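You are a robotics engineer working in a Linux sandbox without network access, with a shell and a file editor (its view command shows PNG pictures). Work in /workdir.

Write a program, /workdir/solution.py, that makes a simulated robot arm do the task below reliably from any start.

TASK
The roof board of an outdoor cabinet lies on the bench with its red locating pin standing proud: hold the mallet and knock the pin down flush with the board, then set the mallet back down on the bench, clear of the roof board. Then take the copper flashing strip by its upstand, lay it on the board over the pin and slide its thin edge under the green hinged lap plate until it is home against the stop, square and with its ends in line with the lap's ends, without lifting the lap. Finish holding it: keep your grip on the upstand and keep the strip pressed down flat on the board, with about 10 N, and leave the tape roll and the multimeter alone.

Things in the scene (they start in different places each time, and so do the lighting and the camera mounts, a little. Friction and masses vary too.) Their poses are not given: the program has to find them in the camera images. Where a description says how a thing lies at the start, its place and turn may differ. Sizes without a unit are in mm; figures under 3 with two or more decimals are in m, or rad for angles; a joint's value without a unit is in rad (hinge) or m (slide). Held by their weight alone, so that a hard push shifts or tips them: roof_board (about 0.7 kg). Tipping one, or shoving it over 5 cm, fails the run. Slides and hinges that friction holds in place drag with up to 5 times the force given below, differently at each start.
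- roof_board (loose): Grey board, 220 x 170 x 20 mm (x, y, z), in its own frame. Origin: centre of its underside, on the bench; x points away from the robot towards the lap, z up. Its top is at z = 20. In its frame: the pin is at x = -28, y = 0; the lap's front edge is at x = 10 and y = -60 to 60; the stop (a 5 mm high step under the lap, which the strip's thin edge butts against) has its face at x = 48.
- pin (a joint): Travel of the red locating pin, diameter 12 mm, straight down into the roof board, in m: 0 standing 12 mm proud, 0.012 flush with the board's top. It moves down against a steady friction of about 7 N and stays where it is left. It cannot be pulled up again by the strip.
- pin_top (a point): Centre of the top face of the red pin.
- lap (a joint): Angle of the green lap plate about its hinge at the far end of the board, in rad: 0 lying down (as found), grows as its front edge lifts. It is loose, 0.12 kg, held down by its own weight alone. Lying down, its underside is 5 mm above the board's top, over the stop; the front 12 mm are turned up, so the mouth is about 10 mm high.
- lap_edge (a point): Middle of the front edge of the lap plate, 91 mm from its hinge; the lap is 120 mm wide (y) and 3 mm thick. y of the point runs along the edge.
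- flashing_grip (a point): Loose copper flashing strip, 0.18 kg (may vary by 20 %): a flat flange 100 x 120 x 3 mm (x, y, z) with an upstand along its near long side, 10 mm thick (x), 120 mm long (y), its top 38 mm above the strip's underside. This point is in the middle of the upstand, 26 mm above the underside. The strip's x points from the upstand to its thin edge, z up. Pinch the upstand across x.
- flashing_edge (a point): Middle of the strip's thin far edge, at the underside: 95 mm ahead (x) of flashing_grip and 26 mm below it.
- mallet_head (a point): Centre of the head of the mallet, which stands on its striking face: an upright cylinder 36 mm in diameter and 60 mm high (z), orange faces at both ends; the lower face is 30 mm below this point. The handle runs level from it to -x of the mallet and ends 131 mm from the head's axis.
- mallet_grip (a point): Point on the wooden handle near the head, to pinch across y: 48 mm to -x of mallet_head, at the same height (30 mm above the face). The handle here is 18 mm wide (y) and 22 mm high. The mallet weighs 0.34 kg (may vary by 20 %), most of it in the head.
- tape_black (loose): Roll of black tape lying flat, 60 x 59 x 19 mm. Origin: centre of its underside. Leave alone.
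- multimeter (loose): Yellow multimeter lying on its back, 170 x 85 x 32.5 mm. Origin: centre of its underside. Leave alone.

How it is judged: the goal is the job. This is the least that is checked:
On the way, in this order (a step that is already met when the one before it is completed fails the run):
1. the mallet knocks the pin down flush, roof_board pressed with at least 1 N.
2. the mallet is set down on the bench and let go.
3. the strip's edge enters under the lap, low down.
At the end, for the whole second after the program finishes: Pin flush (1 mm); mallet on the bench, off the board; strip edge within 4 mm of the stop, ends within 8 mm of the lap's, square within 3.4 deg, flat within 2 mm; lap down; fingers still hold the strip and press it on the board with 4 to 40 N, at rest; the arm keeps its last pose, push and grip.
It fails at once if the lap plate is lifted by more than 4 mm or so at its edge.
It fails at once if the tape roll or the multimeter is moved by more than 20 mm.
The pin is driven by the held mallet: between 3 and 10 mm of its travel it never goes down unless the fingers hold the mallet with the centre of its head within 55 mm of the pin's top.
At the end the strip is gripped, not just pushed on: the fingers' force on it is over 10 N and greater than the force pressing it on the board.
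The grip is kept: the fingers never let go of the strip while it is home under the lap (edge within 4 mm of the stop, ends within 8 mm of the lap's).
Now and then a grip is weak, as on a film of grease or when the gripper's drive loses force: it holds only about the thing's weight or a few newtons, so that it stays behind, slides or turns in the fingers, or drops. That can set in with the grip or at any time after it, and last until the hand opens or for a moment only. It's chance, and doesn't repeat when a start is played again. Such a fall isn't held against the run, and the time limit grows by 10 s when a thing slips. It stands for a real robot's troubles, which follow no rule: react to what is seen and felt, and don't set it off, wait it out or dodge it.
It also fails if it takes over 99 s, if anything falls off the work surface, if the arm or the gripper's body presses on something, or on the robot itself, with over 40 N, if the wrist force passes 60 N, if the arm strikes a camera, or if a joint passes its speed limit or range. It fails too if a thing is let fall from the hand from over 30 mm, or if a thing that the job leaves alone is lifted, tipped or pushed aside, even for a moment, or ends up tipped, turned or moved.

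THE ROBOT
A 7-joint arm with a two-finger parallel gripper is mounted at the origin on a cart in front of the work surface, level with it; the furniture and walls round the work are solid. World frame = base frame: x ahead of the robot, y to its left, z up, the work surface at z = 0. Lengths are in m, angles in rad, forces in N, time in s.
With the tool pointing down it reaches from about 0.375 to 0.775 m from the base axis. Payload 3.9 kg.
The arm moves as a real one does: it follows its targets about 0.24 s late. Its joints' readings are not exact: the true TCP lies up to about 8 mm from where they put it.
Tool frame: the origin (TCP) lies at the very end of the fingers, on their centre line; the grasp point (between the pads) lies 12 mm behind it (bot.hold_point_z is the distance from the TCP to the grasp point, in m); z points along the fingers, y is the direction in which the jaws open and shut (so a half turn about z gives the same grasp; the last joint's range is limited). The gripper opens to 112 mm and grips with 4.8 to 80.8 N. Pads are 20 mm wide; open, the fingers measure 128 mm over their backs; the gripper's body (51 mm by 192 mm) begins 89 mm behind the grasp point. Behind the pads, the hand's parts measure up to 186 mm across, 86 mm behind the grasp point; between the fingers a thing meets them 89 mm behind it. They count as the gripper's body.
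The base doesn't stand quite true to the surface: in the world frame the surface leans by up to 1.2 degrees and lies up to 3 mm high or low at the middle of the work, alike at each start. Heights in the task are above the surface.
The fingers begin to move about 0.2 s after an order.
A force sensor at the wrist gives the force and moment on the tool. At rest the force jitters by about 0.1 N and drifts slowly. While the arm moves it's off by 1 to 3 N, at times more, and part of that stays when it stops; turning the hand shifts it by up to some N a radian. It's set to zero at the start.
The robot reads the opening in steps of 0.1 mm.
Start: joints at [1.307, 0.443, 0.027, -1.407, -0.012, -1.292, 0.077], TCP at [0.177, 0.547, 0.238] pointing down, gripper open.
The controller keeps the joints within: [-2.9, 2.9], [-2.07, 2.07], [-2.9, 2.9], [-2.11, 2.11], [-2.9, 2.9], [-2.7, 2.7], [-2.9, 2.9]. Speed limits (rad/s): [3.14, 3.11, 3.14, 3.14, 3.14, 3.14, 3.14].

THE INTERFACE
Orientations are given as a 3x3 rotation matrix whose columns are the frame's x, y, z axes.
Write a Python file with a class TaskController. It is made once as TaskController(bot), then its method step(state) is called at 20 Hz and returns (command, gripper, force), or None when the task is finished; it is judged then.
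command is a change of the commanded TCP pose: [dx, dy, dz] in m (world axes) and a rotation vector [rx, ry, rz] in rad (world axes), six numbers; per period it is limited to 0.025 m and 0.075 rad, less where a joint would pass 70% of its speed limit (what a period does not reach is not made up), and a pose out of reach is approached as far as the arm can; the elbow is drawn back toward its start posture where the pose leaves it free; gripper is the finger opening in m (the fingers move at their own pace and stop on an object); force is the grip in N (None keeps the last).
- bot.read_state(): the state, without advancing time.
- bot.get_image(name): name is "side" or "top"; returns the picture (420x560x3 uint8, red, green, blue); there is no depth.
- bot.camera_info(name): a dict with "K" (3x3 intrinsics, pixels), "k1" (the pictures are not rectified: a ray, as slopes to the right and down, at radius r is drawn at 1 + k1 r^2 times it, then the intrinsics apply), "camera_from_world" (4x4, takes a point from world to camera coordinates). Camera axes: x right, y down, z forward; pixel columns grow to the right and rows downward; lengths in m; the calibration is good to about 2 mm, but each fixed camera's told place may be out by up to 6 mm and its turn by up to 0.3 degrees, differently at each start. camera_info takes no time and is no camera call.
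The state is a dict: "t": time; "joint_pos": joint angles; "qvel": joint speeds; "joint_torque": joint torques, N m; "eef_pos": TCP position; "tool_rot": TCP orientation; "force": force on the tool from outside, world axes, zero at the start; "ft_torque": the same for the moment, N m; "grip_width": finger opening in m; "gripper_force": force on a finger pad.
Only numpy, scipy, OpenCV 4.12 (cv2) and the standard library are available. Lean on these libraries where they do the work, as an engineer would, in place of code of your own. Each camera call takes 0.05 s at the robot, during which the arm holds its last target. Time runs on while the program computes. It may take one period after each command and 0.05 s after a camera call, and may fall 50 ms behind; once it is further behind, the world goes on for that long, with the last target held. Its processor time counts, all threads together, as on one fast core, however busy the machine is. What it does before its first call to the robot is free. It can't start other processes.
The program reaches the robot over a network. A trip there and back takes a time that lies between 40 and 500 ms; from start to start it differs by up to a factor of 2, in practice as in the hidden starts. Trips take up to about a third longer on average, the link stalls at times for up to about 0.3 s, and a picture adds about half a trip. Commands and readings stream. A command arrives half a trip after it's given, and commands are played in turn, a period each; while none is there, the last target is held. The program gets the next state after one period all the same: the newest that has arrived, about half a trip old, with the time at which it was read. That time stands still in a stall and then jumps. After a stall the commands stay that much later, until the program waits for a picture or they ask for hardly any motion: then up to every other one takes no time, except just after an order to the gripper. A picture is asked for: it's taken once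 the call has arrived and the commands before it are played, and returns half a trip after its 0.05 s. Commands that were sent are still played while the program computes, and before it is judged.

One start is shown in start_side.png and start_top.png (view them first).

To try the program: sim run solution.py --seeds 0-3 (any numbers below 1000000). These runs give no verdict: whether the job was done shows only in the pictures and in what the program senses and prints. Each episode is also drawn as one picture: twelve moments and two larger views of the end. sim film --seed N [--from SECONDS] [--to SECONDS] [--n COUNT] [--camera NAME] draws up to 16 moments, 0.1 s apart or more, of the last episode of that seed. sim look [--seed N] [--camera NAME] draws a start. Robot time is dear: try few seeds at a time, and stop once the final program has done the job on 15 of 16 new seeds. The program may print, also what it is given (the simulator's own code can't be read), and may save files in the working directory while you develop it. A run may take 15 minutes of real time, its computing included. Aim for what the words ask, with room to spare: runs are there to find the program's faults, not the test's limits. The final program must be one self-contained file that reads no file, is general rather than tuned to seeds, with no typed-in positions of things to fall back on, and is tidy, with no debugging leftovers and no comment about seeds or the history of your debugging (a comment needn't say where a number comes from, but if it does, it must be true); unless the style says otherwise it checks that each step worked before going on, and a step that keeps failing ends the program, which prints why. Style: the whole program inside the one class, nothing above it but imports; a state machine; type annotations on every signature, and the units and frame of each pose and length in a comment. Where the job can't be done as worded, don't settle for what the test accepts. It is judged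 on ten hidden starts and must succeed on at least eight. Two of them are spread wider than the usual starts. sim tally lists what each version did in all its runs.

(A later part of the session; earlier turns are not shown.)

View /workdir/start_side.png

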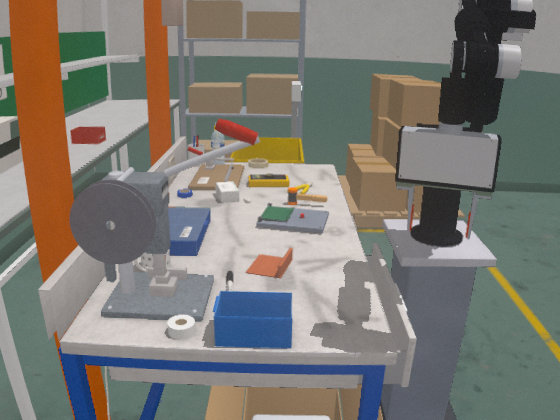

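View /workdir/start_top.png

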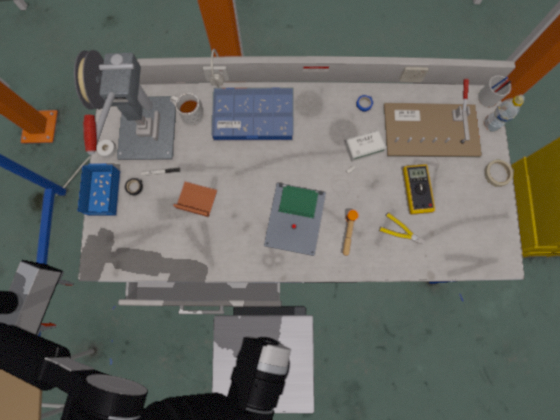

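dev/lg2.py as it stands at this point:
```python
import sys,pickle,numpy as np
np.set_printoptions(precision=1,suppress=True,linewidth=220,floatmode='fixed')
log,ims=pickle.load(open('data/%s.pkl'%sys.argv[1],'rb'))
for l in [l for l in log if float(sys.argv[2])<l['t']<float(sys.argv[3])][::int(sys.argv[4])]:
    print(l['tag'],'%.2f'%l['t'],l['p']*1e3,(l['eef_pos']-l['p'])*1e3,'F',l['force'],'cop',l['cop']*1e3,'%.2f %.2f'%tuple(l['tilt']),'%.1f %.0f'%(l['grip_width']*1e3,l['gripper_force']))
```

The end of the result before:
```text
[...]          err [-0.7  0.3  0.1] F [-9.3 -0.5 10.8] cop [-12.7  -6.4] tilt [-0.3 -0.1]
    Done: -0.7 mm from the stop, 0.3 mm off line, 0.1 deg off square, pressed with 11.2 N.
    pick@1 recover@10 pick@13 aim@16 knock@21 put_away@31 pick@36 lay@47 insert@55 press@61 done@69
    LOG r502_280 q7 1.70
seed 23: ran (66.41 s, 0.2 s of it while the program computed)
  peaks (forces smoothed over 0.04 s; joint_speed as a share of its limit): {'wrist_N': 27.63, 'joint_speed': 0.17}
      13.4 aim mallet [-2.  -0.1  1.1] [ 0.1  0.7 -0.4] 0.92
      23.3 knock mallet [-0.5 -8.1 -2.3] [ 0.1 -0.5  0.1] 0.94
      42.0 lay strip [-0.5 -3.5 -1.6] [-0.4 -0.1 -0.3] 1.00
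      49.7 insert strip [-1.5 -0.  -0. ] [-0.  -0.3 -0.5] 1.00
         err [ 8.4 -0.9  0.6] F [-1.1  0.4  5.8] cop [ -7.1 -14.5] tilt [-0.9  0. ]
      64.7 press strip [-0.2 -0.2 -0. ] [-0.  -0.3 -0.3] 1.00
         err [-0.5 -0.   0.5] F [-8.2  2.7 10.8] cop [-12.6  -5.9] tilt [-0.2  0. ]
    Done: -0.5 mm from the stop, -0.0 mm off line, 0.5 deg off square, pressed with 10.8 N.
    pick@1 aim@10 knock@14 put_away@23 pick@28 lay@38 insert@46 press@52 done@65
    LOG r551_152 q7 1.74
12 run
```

```bash
cd /workdir; wc solution.py; cat solution.py | head -420
```

```bash
cd /workdir; sed -n '421,1000p' solution.py
```

```bash
cd /workdir; cat dev/lg2.py; cat dev/ed.py; cat dev/w.py; python3 dev/lg2.py r464_208 42 62 4
```

```text
 1007  6154 53655 solution.py
from collections import Counter, deque
from itertools import chain, product
from typing import Any, Generator, Iterator, NamedTuple

import cv2
import numpy as np
from scipy.ndimage import map_coordinates
from scipy.optimize import least_squares
from scipy.spatial.transform import Rotation


class TaskController:
    """Knocks the pin flush with the mallet, then slides the flashing strip home under the lap.

    Units are m, rad, N and s. Poses and forces are in the BENCH frame unless a comment names
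    another: the world frame, tilted and raised so that the work surface is z = 0.
    Frames of the things (z up, origin on the underside):
      board:  origin in the middle, x towards the lap
      mallet: origin in the middle of the striking face, handle along -x
      strip:  origin in the middle of the thin edge, upstand at -x

    Each state is a generator that yields once per period and returns the next state's name:
      survey > pick > aim > knock > put_away > pick > lay > insert > press > done
    A bad grip leads to recover > find > pick; a state that keeps coming round ends the program.
    """

    class Pose(NamedTuple):
        pos: np.ndarray  # m
        rot: np.ndarray  # 3x3, columns are the frame's axes

        def apply(self, points: Any) -> np.ndarray:
            """Points (m) from this frame into the parent frame."""
            return np.asarray(points) @ self.rot.T + self.pos

        def then(self, child: "TaskController.Pose") -> "TaskController.Pose":
            """A pose given in this frame, in the parent frame."""
            return type(self)(self.apply(child.pos), self.rot @ child.rot)

        def inverse(self) -> "TaskController.Pose":
            return type(self)(-self.pos @ self.rot, self.rot.T)

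        def moved(self, shift: Any, turn: Any = (0, 0, 0)) -> "TaskController.Pose":
            """Shifted (m) and turned about its origin (rotation vector, rad), in parent axes."""
            return type(self)(self.pos + shift, Rotation.from_rotvec(turn).as_matrix() @ self.rot)

        def swung(self, pivot: np.ndarray, turn: Any) -> "TaskController.Pose":
            """Turned about a point (m) by a rotation vector (rad), in parent axes."""
            arm = self.pos - pivot
            return self.moved(Rotation.from_rotvec(turn).apply(arm) - arm, turn)

        def yaw(self) -> float:
            return float(np.arctan2(self.rot[1, 0], self.rot[0, 0]))

    class Edges(NamedTuple):
        points: np.ndarray  # on a thing's outline: m, in the thing's frame
        normals: np.ndarray  # outward unit normals in the picture
        pixels: np.ndarray  # where the picture shows the points, px
        share: float  # of the outline expected in view, the part that was found

    State = Generator[None, None, str]
    Check = Generator[None, None, bool]

    PERIOD = 0.05  # s
    MAX_VISITS = 5  # to one state

    # Board frame, m.
    BOARD_TOP = 0.020
    PIN_X = -0.028
    PIN_TRAVEL = 0.012
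    STOP_X = 0.048
    FACE_X = -0.025  # middle of the mallet's face as it strikes
    BESIDE = (-0.040, 0.130)  # x and |y| where the mallet is raised to cross on to the board
    PARKING = (-0.062, 0.040)  # x and |y| of a spot on the board clear of the pin and the lap
    BOARD_HALF = (0.110, 0.085)
    LAP_TOP = 0.034
    LAY_X = -0.004  # the strip's thin edge as it is laid down

    GRASP = {"mallet": (-0.046, 0.0, 0.014), "strip": (-0.095, 0.0, 0.015)}  # TCP: m, thing's frame
    JAW_TURN = {"mallet": 0.0, "strip": np.pi / 2}  # tool x from the thing's x, rad
    THICKNESS = {"mallet": 0.018, "strip": 0.010}  # between the pads, m
    GRIP = {"mallet": 80.0, "strip": 60.0}  # N
    MIN_WEIGHT = {"mallet": 2.0, "strip": 0.7}  # felt once the thing is off the ground, N
    GENTLE_GRIP = 20.0  # N: carries the mallet, but gives way when it meets the bench
    LOOSE_GRIP = 8.0  # N: lets a crooked thing settle in the fingers
    OPENING = 0.064  # m
    CARRY_Z = 0.046  # underside of a thing carried over the pin or the lap, m
    SKIM_Z = 0.018  # the mallet's face over the bench, m: too low for a slipping head to swing under
    CLEAR_Z = 0.095  # TCP of the empty hand, m

    SENSOR = (0.0, 0.0, -0.215)  # wrist sensor: m, tool frame
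    SHOULDER_STIFFNESS = 2.8e3  # N m/rad
    HEAD_STIFFNESS = 25e3  # of the grip, felt at the mallet's face, N/m
    EDGE_STIFFNESS = 4e3  # of the grip, felt at the strip's thin edge, N/m
    NOSE_DOWN = 0.016  # the strip's pitch while it slides on its thin edge, rad
    MAX_PIN_DRAG = 35.0  # N
    SLIDE_FORCE = 3.0  # thin edge on the board while it slides, N
    EDGE_FORCE = 6.5  # thin edge on the board while the upstand comes down, N
    HOLD_FORCE = 10.0  # strip on the board at the end, N

    EDGE_INSET = {"top": 0.45, "side": 0.15}  # colour edges appear this far inside a thing, px
    # Expected error of a guessed pose: x, y, z (m), then the turns about them (rad).
    LYING = np.array([0.01, 0.01, 1e-5, 1e-5, 1e-5, 0.05])
    ON_EDGE = np.array([0.003, 0.003, 1e-5, 1e-5, 0.008, 0.015])
    IN_HAND = np.array([0.008, 0.006, 0.004, 0.02, 0.04, 0.02])
    ANYHOW = np.array([0.02, 0.02, 0.015, 0.1, 0.1, 0.15])

    def __init__(self, bot: Any) -> None:
        self.bot = bot
        self.identity = self.Pose(np.zeros(3), np.eye(3))
        self.bench = self.identity  # world frame
        self.lens: dict[str, tuple[np.ndarray, np.ndarray]] = {}  # intrinsics (px), distortion
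        self.view: dict[str, TaskController.Pose] = {}  # the bench frame in each camera's frame
        self.shots: dict[str, dict[str, np.ndarray]] = {}  # latest colour maps of each camera
        self.shapes = self._make_shapes()
        self.pose: dict[str, TaskController.Pose] = {}  # where each thing last lay

        self.tool = self.identity  # measured TCP
        self.target = self.identity  # commanded TCP
        self.sent: TaskController.Pose | None = None  # last commanded TCP, world frame
        self.opening, self.grip = self.OPENING, self.GRIP["mallet"]  # m, N
        self.readings: deque[dict[str, Any]] = deque(maxlen=60)  # distinct states, oldest first
        self.fresh = False  # this period brought a new reading
        self.tare = np.zeros(6)  # wrist force (N) and moment (N m) without contact

        self.thing = "mallet"  # the thing being handled
        self.holding = False
        self.firm = 0.0  # pad force below which the grip has gone weak, N
        self.in_hand = self.identity  # the held thing, tool frame
        self.picked = self.identity  # where the held thing was picked up
        self.grasp = self.identity  # the held thing as it was gripped, tool frame
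        self.mallet_place = self.identity  # the mallet's free place on the bench
        self.pin_touched = self.pin_flush = False
        self.pin_red = 0.0  # redness of the proud pin in the side picture, px
        self.lowest_z: float | None = None  # with the strip on the board: the TCP can't be lower, m

        self.visits: Counter[tuple[str, str]] = Counter()
        self.state = "survey"
        self.running = self._survey()

    # ------------------------------------------------------------------ state machine

    def step(self, state: dict[str, Any]) -> tuple[np.ndarray, float, float] | None:
        self._read(state)
        if self.sent is None:
            self.sent = self.target = self.tool
        if self.holding and self._grip_lost():
            self._enter(self._retry("the fingers lost their hold", "recover"))
        while self.state not in ("done", "failed"):
            try:
                next(self.running)
            except StopIteration as end:
                self._enter(end.value)
                continue
            last, self.sent = self.sent, self.bench.then(self.target)
            turn = Rotation.from_matrix(self.sent.rot @ last.rot.T).as_rotvec()
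            return np.r_[self.sent.pos - last.pos, turn], self.opening, self.grip
        return None

    def _enter(self, state: str) -> None:
        self.visits[state, self.thing] += 1
        if self.visits[state, self.thing] > self.MAX_VISITS:
            state = self._give_up(f"'{state}' was tried {self.MAX_VISITS} times")
        self.state = state
        if state == "recover":
            self.holding = False
        if state not in ("done", "failed"):
            self.running = getattr(self, "_" + state)()

    def _retry(self, why: str, state: str) -> str:
        print(f"{self.readings[-1]['t']:.1f} s, {self.state} ({self.thing}): {why}; next: {state}")
        return state

    def _give_up(self, why: str) -> str:
        print(f"Stopped in {self.state} ({self.thing}): {why}.")
        return "failed"

    # ------------------------------------------------------------------ states

    def _survey(self) -> State:
        """Find the three things, and from them the bench frame and the cameras' true poses."""
        for name in ("top", "side"):
            info = self.bot.camera_info(name)
            self.lens[name] = info["K"], np.array([info["k1"], 0.0, 0.0, 0.0])
            matrix = info["camera_from_world"]
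            self.view[name] = self.Pose(matrix[:3, 3], matrix[:3, :3])
        self._photograph("top", "side")
        yield
        for name in self.shapes:
            pose = self._detect_board() if name == "board" else self._detect(name, False)
            if pose is None:
                return self._retry(f"the {name} is not in the picture", "survey")
            self.pose[name] = pose
        self._calibrate()
        self.target = self.bench.inverse().then(self.sent)
        self.mallet_place = self.pose["mallet"]
        self.pin_red = self._pin_redness()
        self.shapes["board"].pop()  # the pin: it will be hidden or gone from now on
        return "pick"

    def _pick(self) -> State:
        """Pinch the thing where it lies, and lift it a little to feel its weight."""
        name = self.thing
        self.picked = self.pose[name]
        tool = self._grasp_pose(name)
        self.opening, self.grip = self.OPENING, self.GRIP[name]
        if self._apart(tool, self.target) > 0.015 or tool.rot[:, 1] @ self.target.rot[:, 1] < 0.97:
            clear = self.CLEAR_Z + self.picked.pos[2]
            if self.target.pos[2] < clear:
                yield from self._move(self._at_height(self.target, clear))
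            yield from self._move(self._at_height(tool, clear))
        yield from self._move(tool, speed=0.08)
        yield from self._settle()
        yield from self._zero_wrist()
        self.grasp = self.in_hand = tool.inverse().then(self.picked)

        self.opening, self.firm = 0.0, 0.8 * self.grip
        for _ in range(50):
            yield
            widths = [r["width"] for r in self._recent(4)]
            if widths[-1] < self.OPENING - 0.01 and np.ptp(widths) < 0.0005:
                break
        if self._grip_lost() or self.readings[-1]["width"] > self.THICKNESS[name] + 0.006:
            return self._retry("the fingers did not close on it properly", "recover")
        self.holding = True
        yield from self._move(tool.moved([0, 0, 0.012]), speed=0.04)
        yield from self._settle()
        yield from self._wait(0.15)
        if -self._wrench(4)[2] < self.MIN_WEIGHT[name]:
            return self._retry("its weight is not felt", "recover")
        self.firm = 0.95 * min(self.grip, max(r["pad"] for r in self._recent(3)))
        if name == "strip":
            return "lay"
        return "put_away" if self.pin_flush else "aim"

    def _aim(self) -> State:
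        """Bring the mallet's face over the pin, and line it up by sight."""
        if self._on_mallet_side(self.target.then(self.in_hand)) > self.BESIDE[1]:
            yield from self._carry(self._mallet_spot(self.BESIDE, self.SKIM_Z))
        yield from self._carry(self._on_board(self.FACE_X, 0.0, self.CARRY_Z))
        if not (yield from self._look_at_held()):
            return self._retry("it does not sit right in the hand", "recover")
        above = self._on_board(self.FACE_X, 0.0, self.BOARD_TOP + self.PIN_TRAVEL + 0.003)
        # A little head-down, as much as the grip gives under a blow.
        yield from self._move_held(above.moved(0.0, 0.012 * above.rot[:, 1]), speed=0.04)
        yield from self._settle()
        return "knock"

    def _knock(self) -> State:
        """Feel for the pin's top, then strike it, deeper each time, until the face meets the board."""
        yield from self._zero_wrist()
        if not (yield from self._touch_down(0.024 if self.pin_touched else 0.012)):
            return self._retry("the pin is not felt", "recover")
        # TCP heights, m: on touching, with the pin flush (if known), and at the end of a stroke.
        top = self.tool.pos[2]
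        flush = top if self.pin_touched else top - self.PIN_TRAVEL
        bottom = top - (0.0035 if self.pin_touched else 0.0045)
        self.pin_touched = True
        stiffness = self.SHOULDER_STIFFNESS / (self.tool.pos[:2] ** 2).sum()  # of the arm, N/m
        drag, reached, force, seated = self.MAX_PIN_DRAG, top, 0.0, False
        yield from self._move(self._at_height(self.target, top + 0.012), speed=0.05)
        yield from self._wait(0.4)
        for _ in range(16):
            last_reached, last_force = reached, force
            reached, force = yield from self._blow(bottom, top + 0.012)
            driven = last_reached - reached - (force - last_force) / self.HEAD_STIFFNESS
            if (force < 4.0 and driven > 0.001) or reached < top - 0.018:
                return self._retry("the mallet gives way in the fingers", "recover")
            proud = reached - flush
            if proud > 0.001:
                drag = min(force, self.MAX_PIN_DRAG)
            give = force / self.HEAD_STIFFNESS if force < 38.0 else 0.0
            seated = proud + give < 0.0005 and force > drag + 6.0
            if seated or force > 43.0:
                break
            harder = (min(max(drag + 16.0, force + 8.0), 46.0) - force) / stiffness
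            bottom -= min(max(min(proud, 2 * driven), 0.0) + harder, 0.0055)

        yield from self._move(self._at_height(self.target, top + 0.016), speed=0.05)
        if not (yield from self._look_at_held()):
            return self._retry("it has turned in the hand", "recover")
        if not seated or self._pin_redness() > 0.6 * self.pin_red:
            return self._retry("the pin is not flush", "aim")
        self.pin_flush = True
        return "put_away"

    def _put_away(self) -> State:
        """Stand the mallet back in its place on the bench and let go."""
        self.in_hand = self.grasp
        if self._on_mallet_side(self.target.then(self.in_hand)) < self.BESIDE[1] - 0.02:
            yield from self._carry(self._mallet_spot(self.BESIDE, self.CARRY_Z))
            yield from self._move_held(self._mallet_spot(self.BESIDE, self.SKIM_Z), speed=0.08)
        yield from self._carry(self.mallet_place.moved([0, 0, self.SKIM_Z]))
        yield from self._settle()
        yield from self._zero_wrist()
        self.grip, self.firm = self.GENTLE_GRIP, 0.5 * self.GENTLE_GRIP
        yield from self._move_held(self.mallet_place, speed=0.03)
        yield from self._settle()
        if not (yield from self._touch_down(0.014, 2.0)):
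            return self._retry("the bench is not felt", "recover")
        yield from self._release()
        self.thing = "strip"
        return "pick"

    def _lay(self) -> State:
        """Lay the strip over the pin, in front of the lap, with its thin edge bearing on the board."""
        yield from self._carry(self._on_board(self.LAY_X, 0.0, self.CARRY_Z))
        if not (yield from self._look_at_held()):
            return self._retry("it does not sit right in the hand", "recover")
        above = self._on_board(self.LAY_X, 0.0, self.BOARD_TOP + 0.003)
        yield from self._move_held(above.moved(0.0, self.NOSE_DOWN * above.rot[:, 1]), speed=0.04)
        yield from self._settle()
        yield from self._zero_wrist()
        if not (yield from self._touch_down(0.014, 1.5)):
            return self._retry("the board is not felt", "recover")
        self.lowest_z = self.tool.pos[2] - 0.008
        self.in_hand = self.tool.inverse().then(self._at_height(self.tool.then(self.in_hand), self.BOARD_TOP))
        level = 0
        for _ in range(160):
            self._bear(self.SLIDE_FORCE)
            yield
            good = self._wrench(3)[2] > 0.6 * self.SLIDE_FORCE and abs(self._pressure_centre()[1]) < 0.05
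            level = level + self.fresh if good else 0
            if level >= 6:
                return "insert"
        return self._retry("its edge does not bear evenly on the board", "recover")

    def _insert(self) -> State:
        """Slide the strip under the lap, line it up by sight, then push it on to the stop."""
        if not (yield from self._slide(0.008, speed=0.018)):
            return self._retry("the fingers slip on the upstand", "recover")
        if not (yield from self._look_at_laid()):
            return self._retry("it is not seen lying on the board", "recover")
        if not (yield from self._slide(-0.0018, speed=0.006)):
            return self._retry("the fingers slip on the upstand", "recover")
        ahead = self.pose["board"].rot[:, 0]
        for _ in range(40):  # friction may have left the arm short of its target
            if self._laid_error(self.tool)[0] < 0.0 or -self._wrench(2)[:3] @ ahead > 5.0:
                break
            self.target = self.target.moved(0.001 * self.PERIOD * ahead)
            self._bear(self.SLIDE_FORCE)
            yield
        return "press"

    def _press(self) -> State:
        """Press the strip down flat, and check by sight and touch that it is home and held."""
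        if not (yield from self._lower_upstand()) or not (yield from self._hold_pressure()):
            return self._retry("it does not bear flat on the board", "recover")
        if not (yield from self._look_at_laid()):
            return self._retry("it is not seen lying on the board", "recover")
        ahead, left, turn = self._laid_error(self.tool)
        if ahead > 0.002 or abs(left) > 0.004 or abs(turn) > 0.035:
            yield from self._raise_upstand()
            return self._retry("it is not home and in line", "insert")
        yield from self._wait(0.15)
        force = self._wrench(3)[2]
        if not 0.65 < force / self.HOLD_FORCE < 1.6 or self._sunk():
            return self._retry("the pressure does not hold", "press")
        print(f"Done: {ahead * 1e3:.1f} mm from the stop, {left * 1e3:.1f} mm off line, "
              f"{np.degrees(turn):.1f} deg off square, pressed with {force:.1f} N.")
        return "done"

    def _recover(self) -> State:
        """Put down whatever is still in the fingers on a flat place, let go, and look for it there."""
        if self.lowest_z is not None:
            # Draw the strip out from under the lap before letting go of it.
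            self.target = self._at_height(self.target, self.tool.pos[2] + 0.001)
            back = max(self.STOP_X - self.LAY_X - self._laid_error(self.target)[0], 0.0)
            yield from self._move(self.target.moved(-back * self.pose["board"].rot[:, 0]), speed=0.04)
            yield from self._settle()
            place = self._at_height(self.target.then(self.in_hand), self.BOARD_TOP)
            self.lowest_z = None
        else:
            place = yield from self._put_down()
        yield from self._release()
        if place is None or place.rot[2, 2] < 0.999:
            return "find"
        yield from self._look()
        self._track_board()
        seen, share = self._fit(self.thing, self._upright(place.pos, place.yaw()), self.LYING, 5)
        if share < 0.8 or self._apart(seen, place) > 0.018:
            return "find"
        self.pose[self.thing] = seen
        return "pick"

    def _find(self) -> State:
        """Swing the arm out of the cameras' way and find the thing again."""
        yield from self._move(self._at_height(self.target, 0.13))
        azimuth = np.arctan2(self.target.pos[1], self.target.pos[0])
        side = -np.sign(azimuth) * (-1) ** (self.visits["find", self.thing] > 3)
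        aside = np.clip(azimuth + 0.7 * side, -1.0, 1.0)
        spot = np.array([0.45 * np.cos(aside), 0.45 * np.sin(aside), 0.2])
        yield from self._move(self.target.moved(spot - self.target.pos, [0, 0, aside - azimuth]))
        yield from self._look()
        self._track_board()
        pose = self._detect(self.thing, True)
        if pose is None:
            return self._retry("it is hidden, or lies so that it cannot be gripped", "find")
        self.pose[self.thing] = self._flatten(pose)
        return "pick"

    # ------------------------------------------------------------------ sensing

    def _read(self, state: dict[str, Any]) -> None:
        self.fresh = not self.readings or state["t"] > self.readings[-1]["t"]
        self.tool = self.bench.inverse().then(self.Pose(state["eef_pos"], state["tool_rot"]))
        if self.fresh:
            self.readings.append({
                "t": state["t"],
                "z": self.tool.pos[2],
                "speed": np.abs(state["qvel"]).max(),  # rad/s
                "wrench": np.r_[state["force"] @ self.bench.rot, state["ft_torque"] @ self.bench.rot],
                "width": state["grip_width"],
                "pad": state["gripper_force"],
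            })

    def _recent(self, count: int) -> list[dict[str, Any]]:
        return list(self.readings)[-count:]

    def _wrench(self, count: int) -> np.ndarray:
        """Mean contact force (N) and moment at the sensor (N m) over the last readings."""
```

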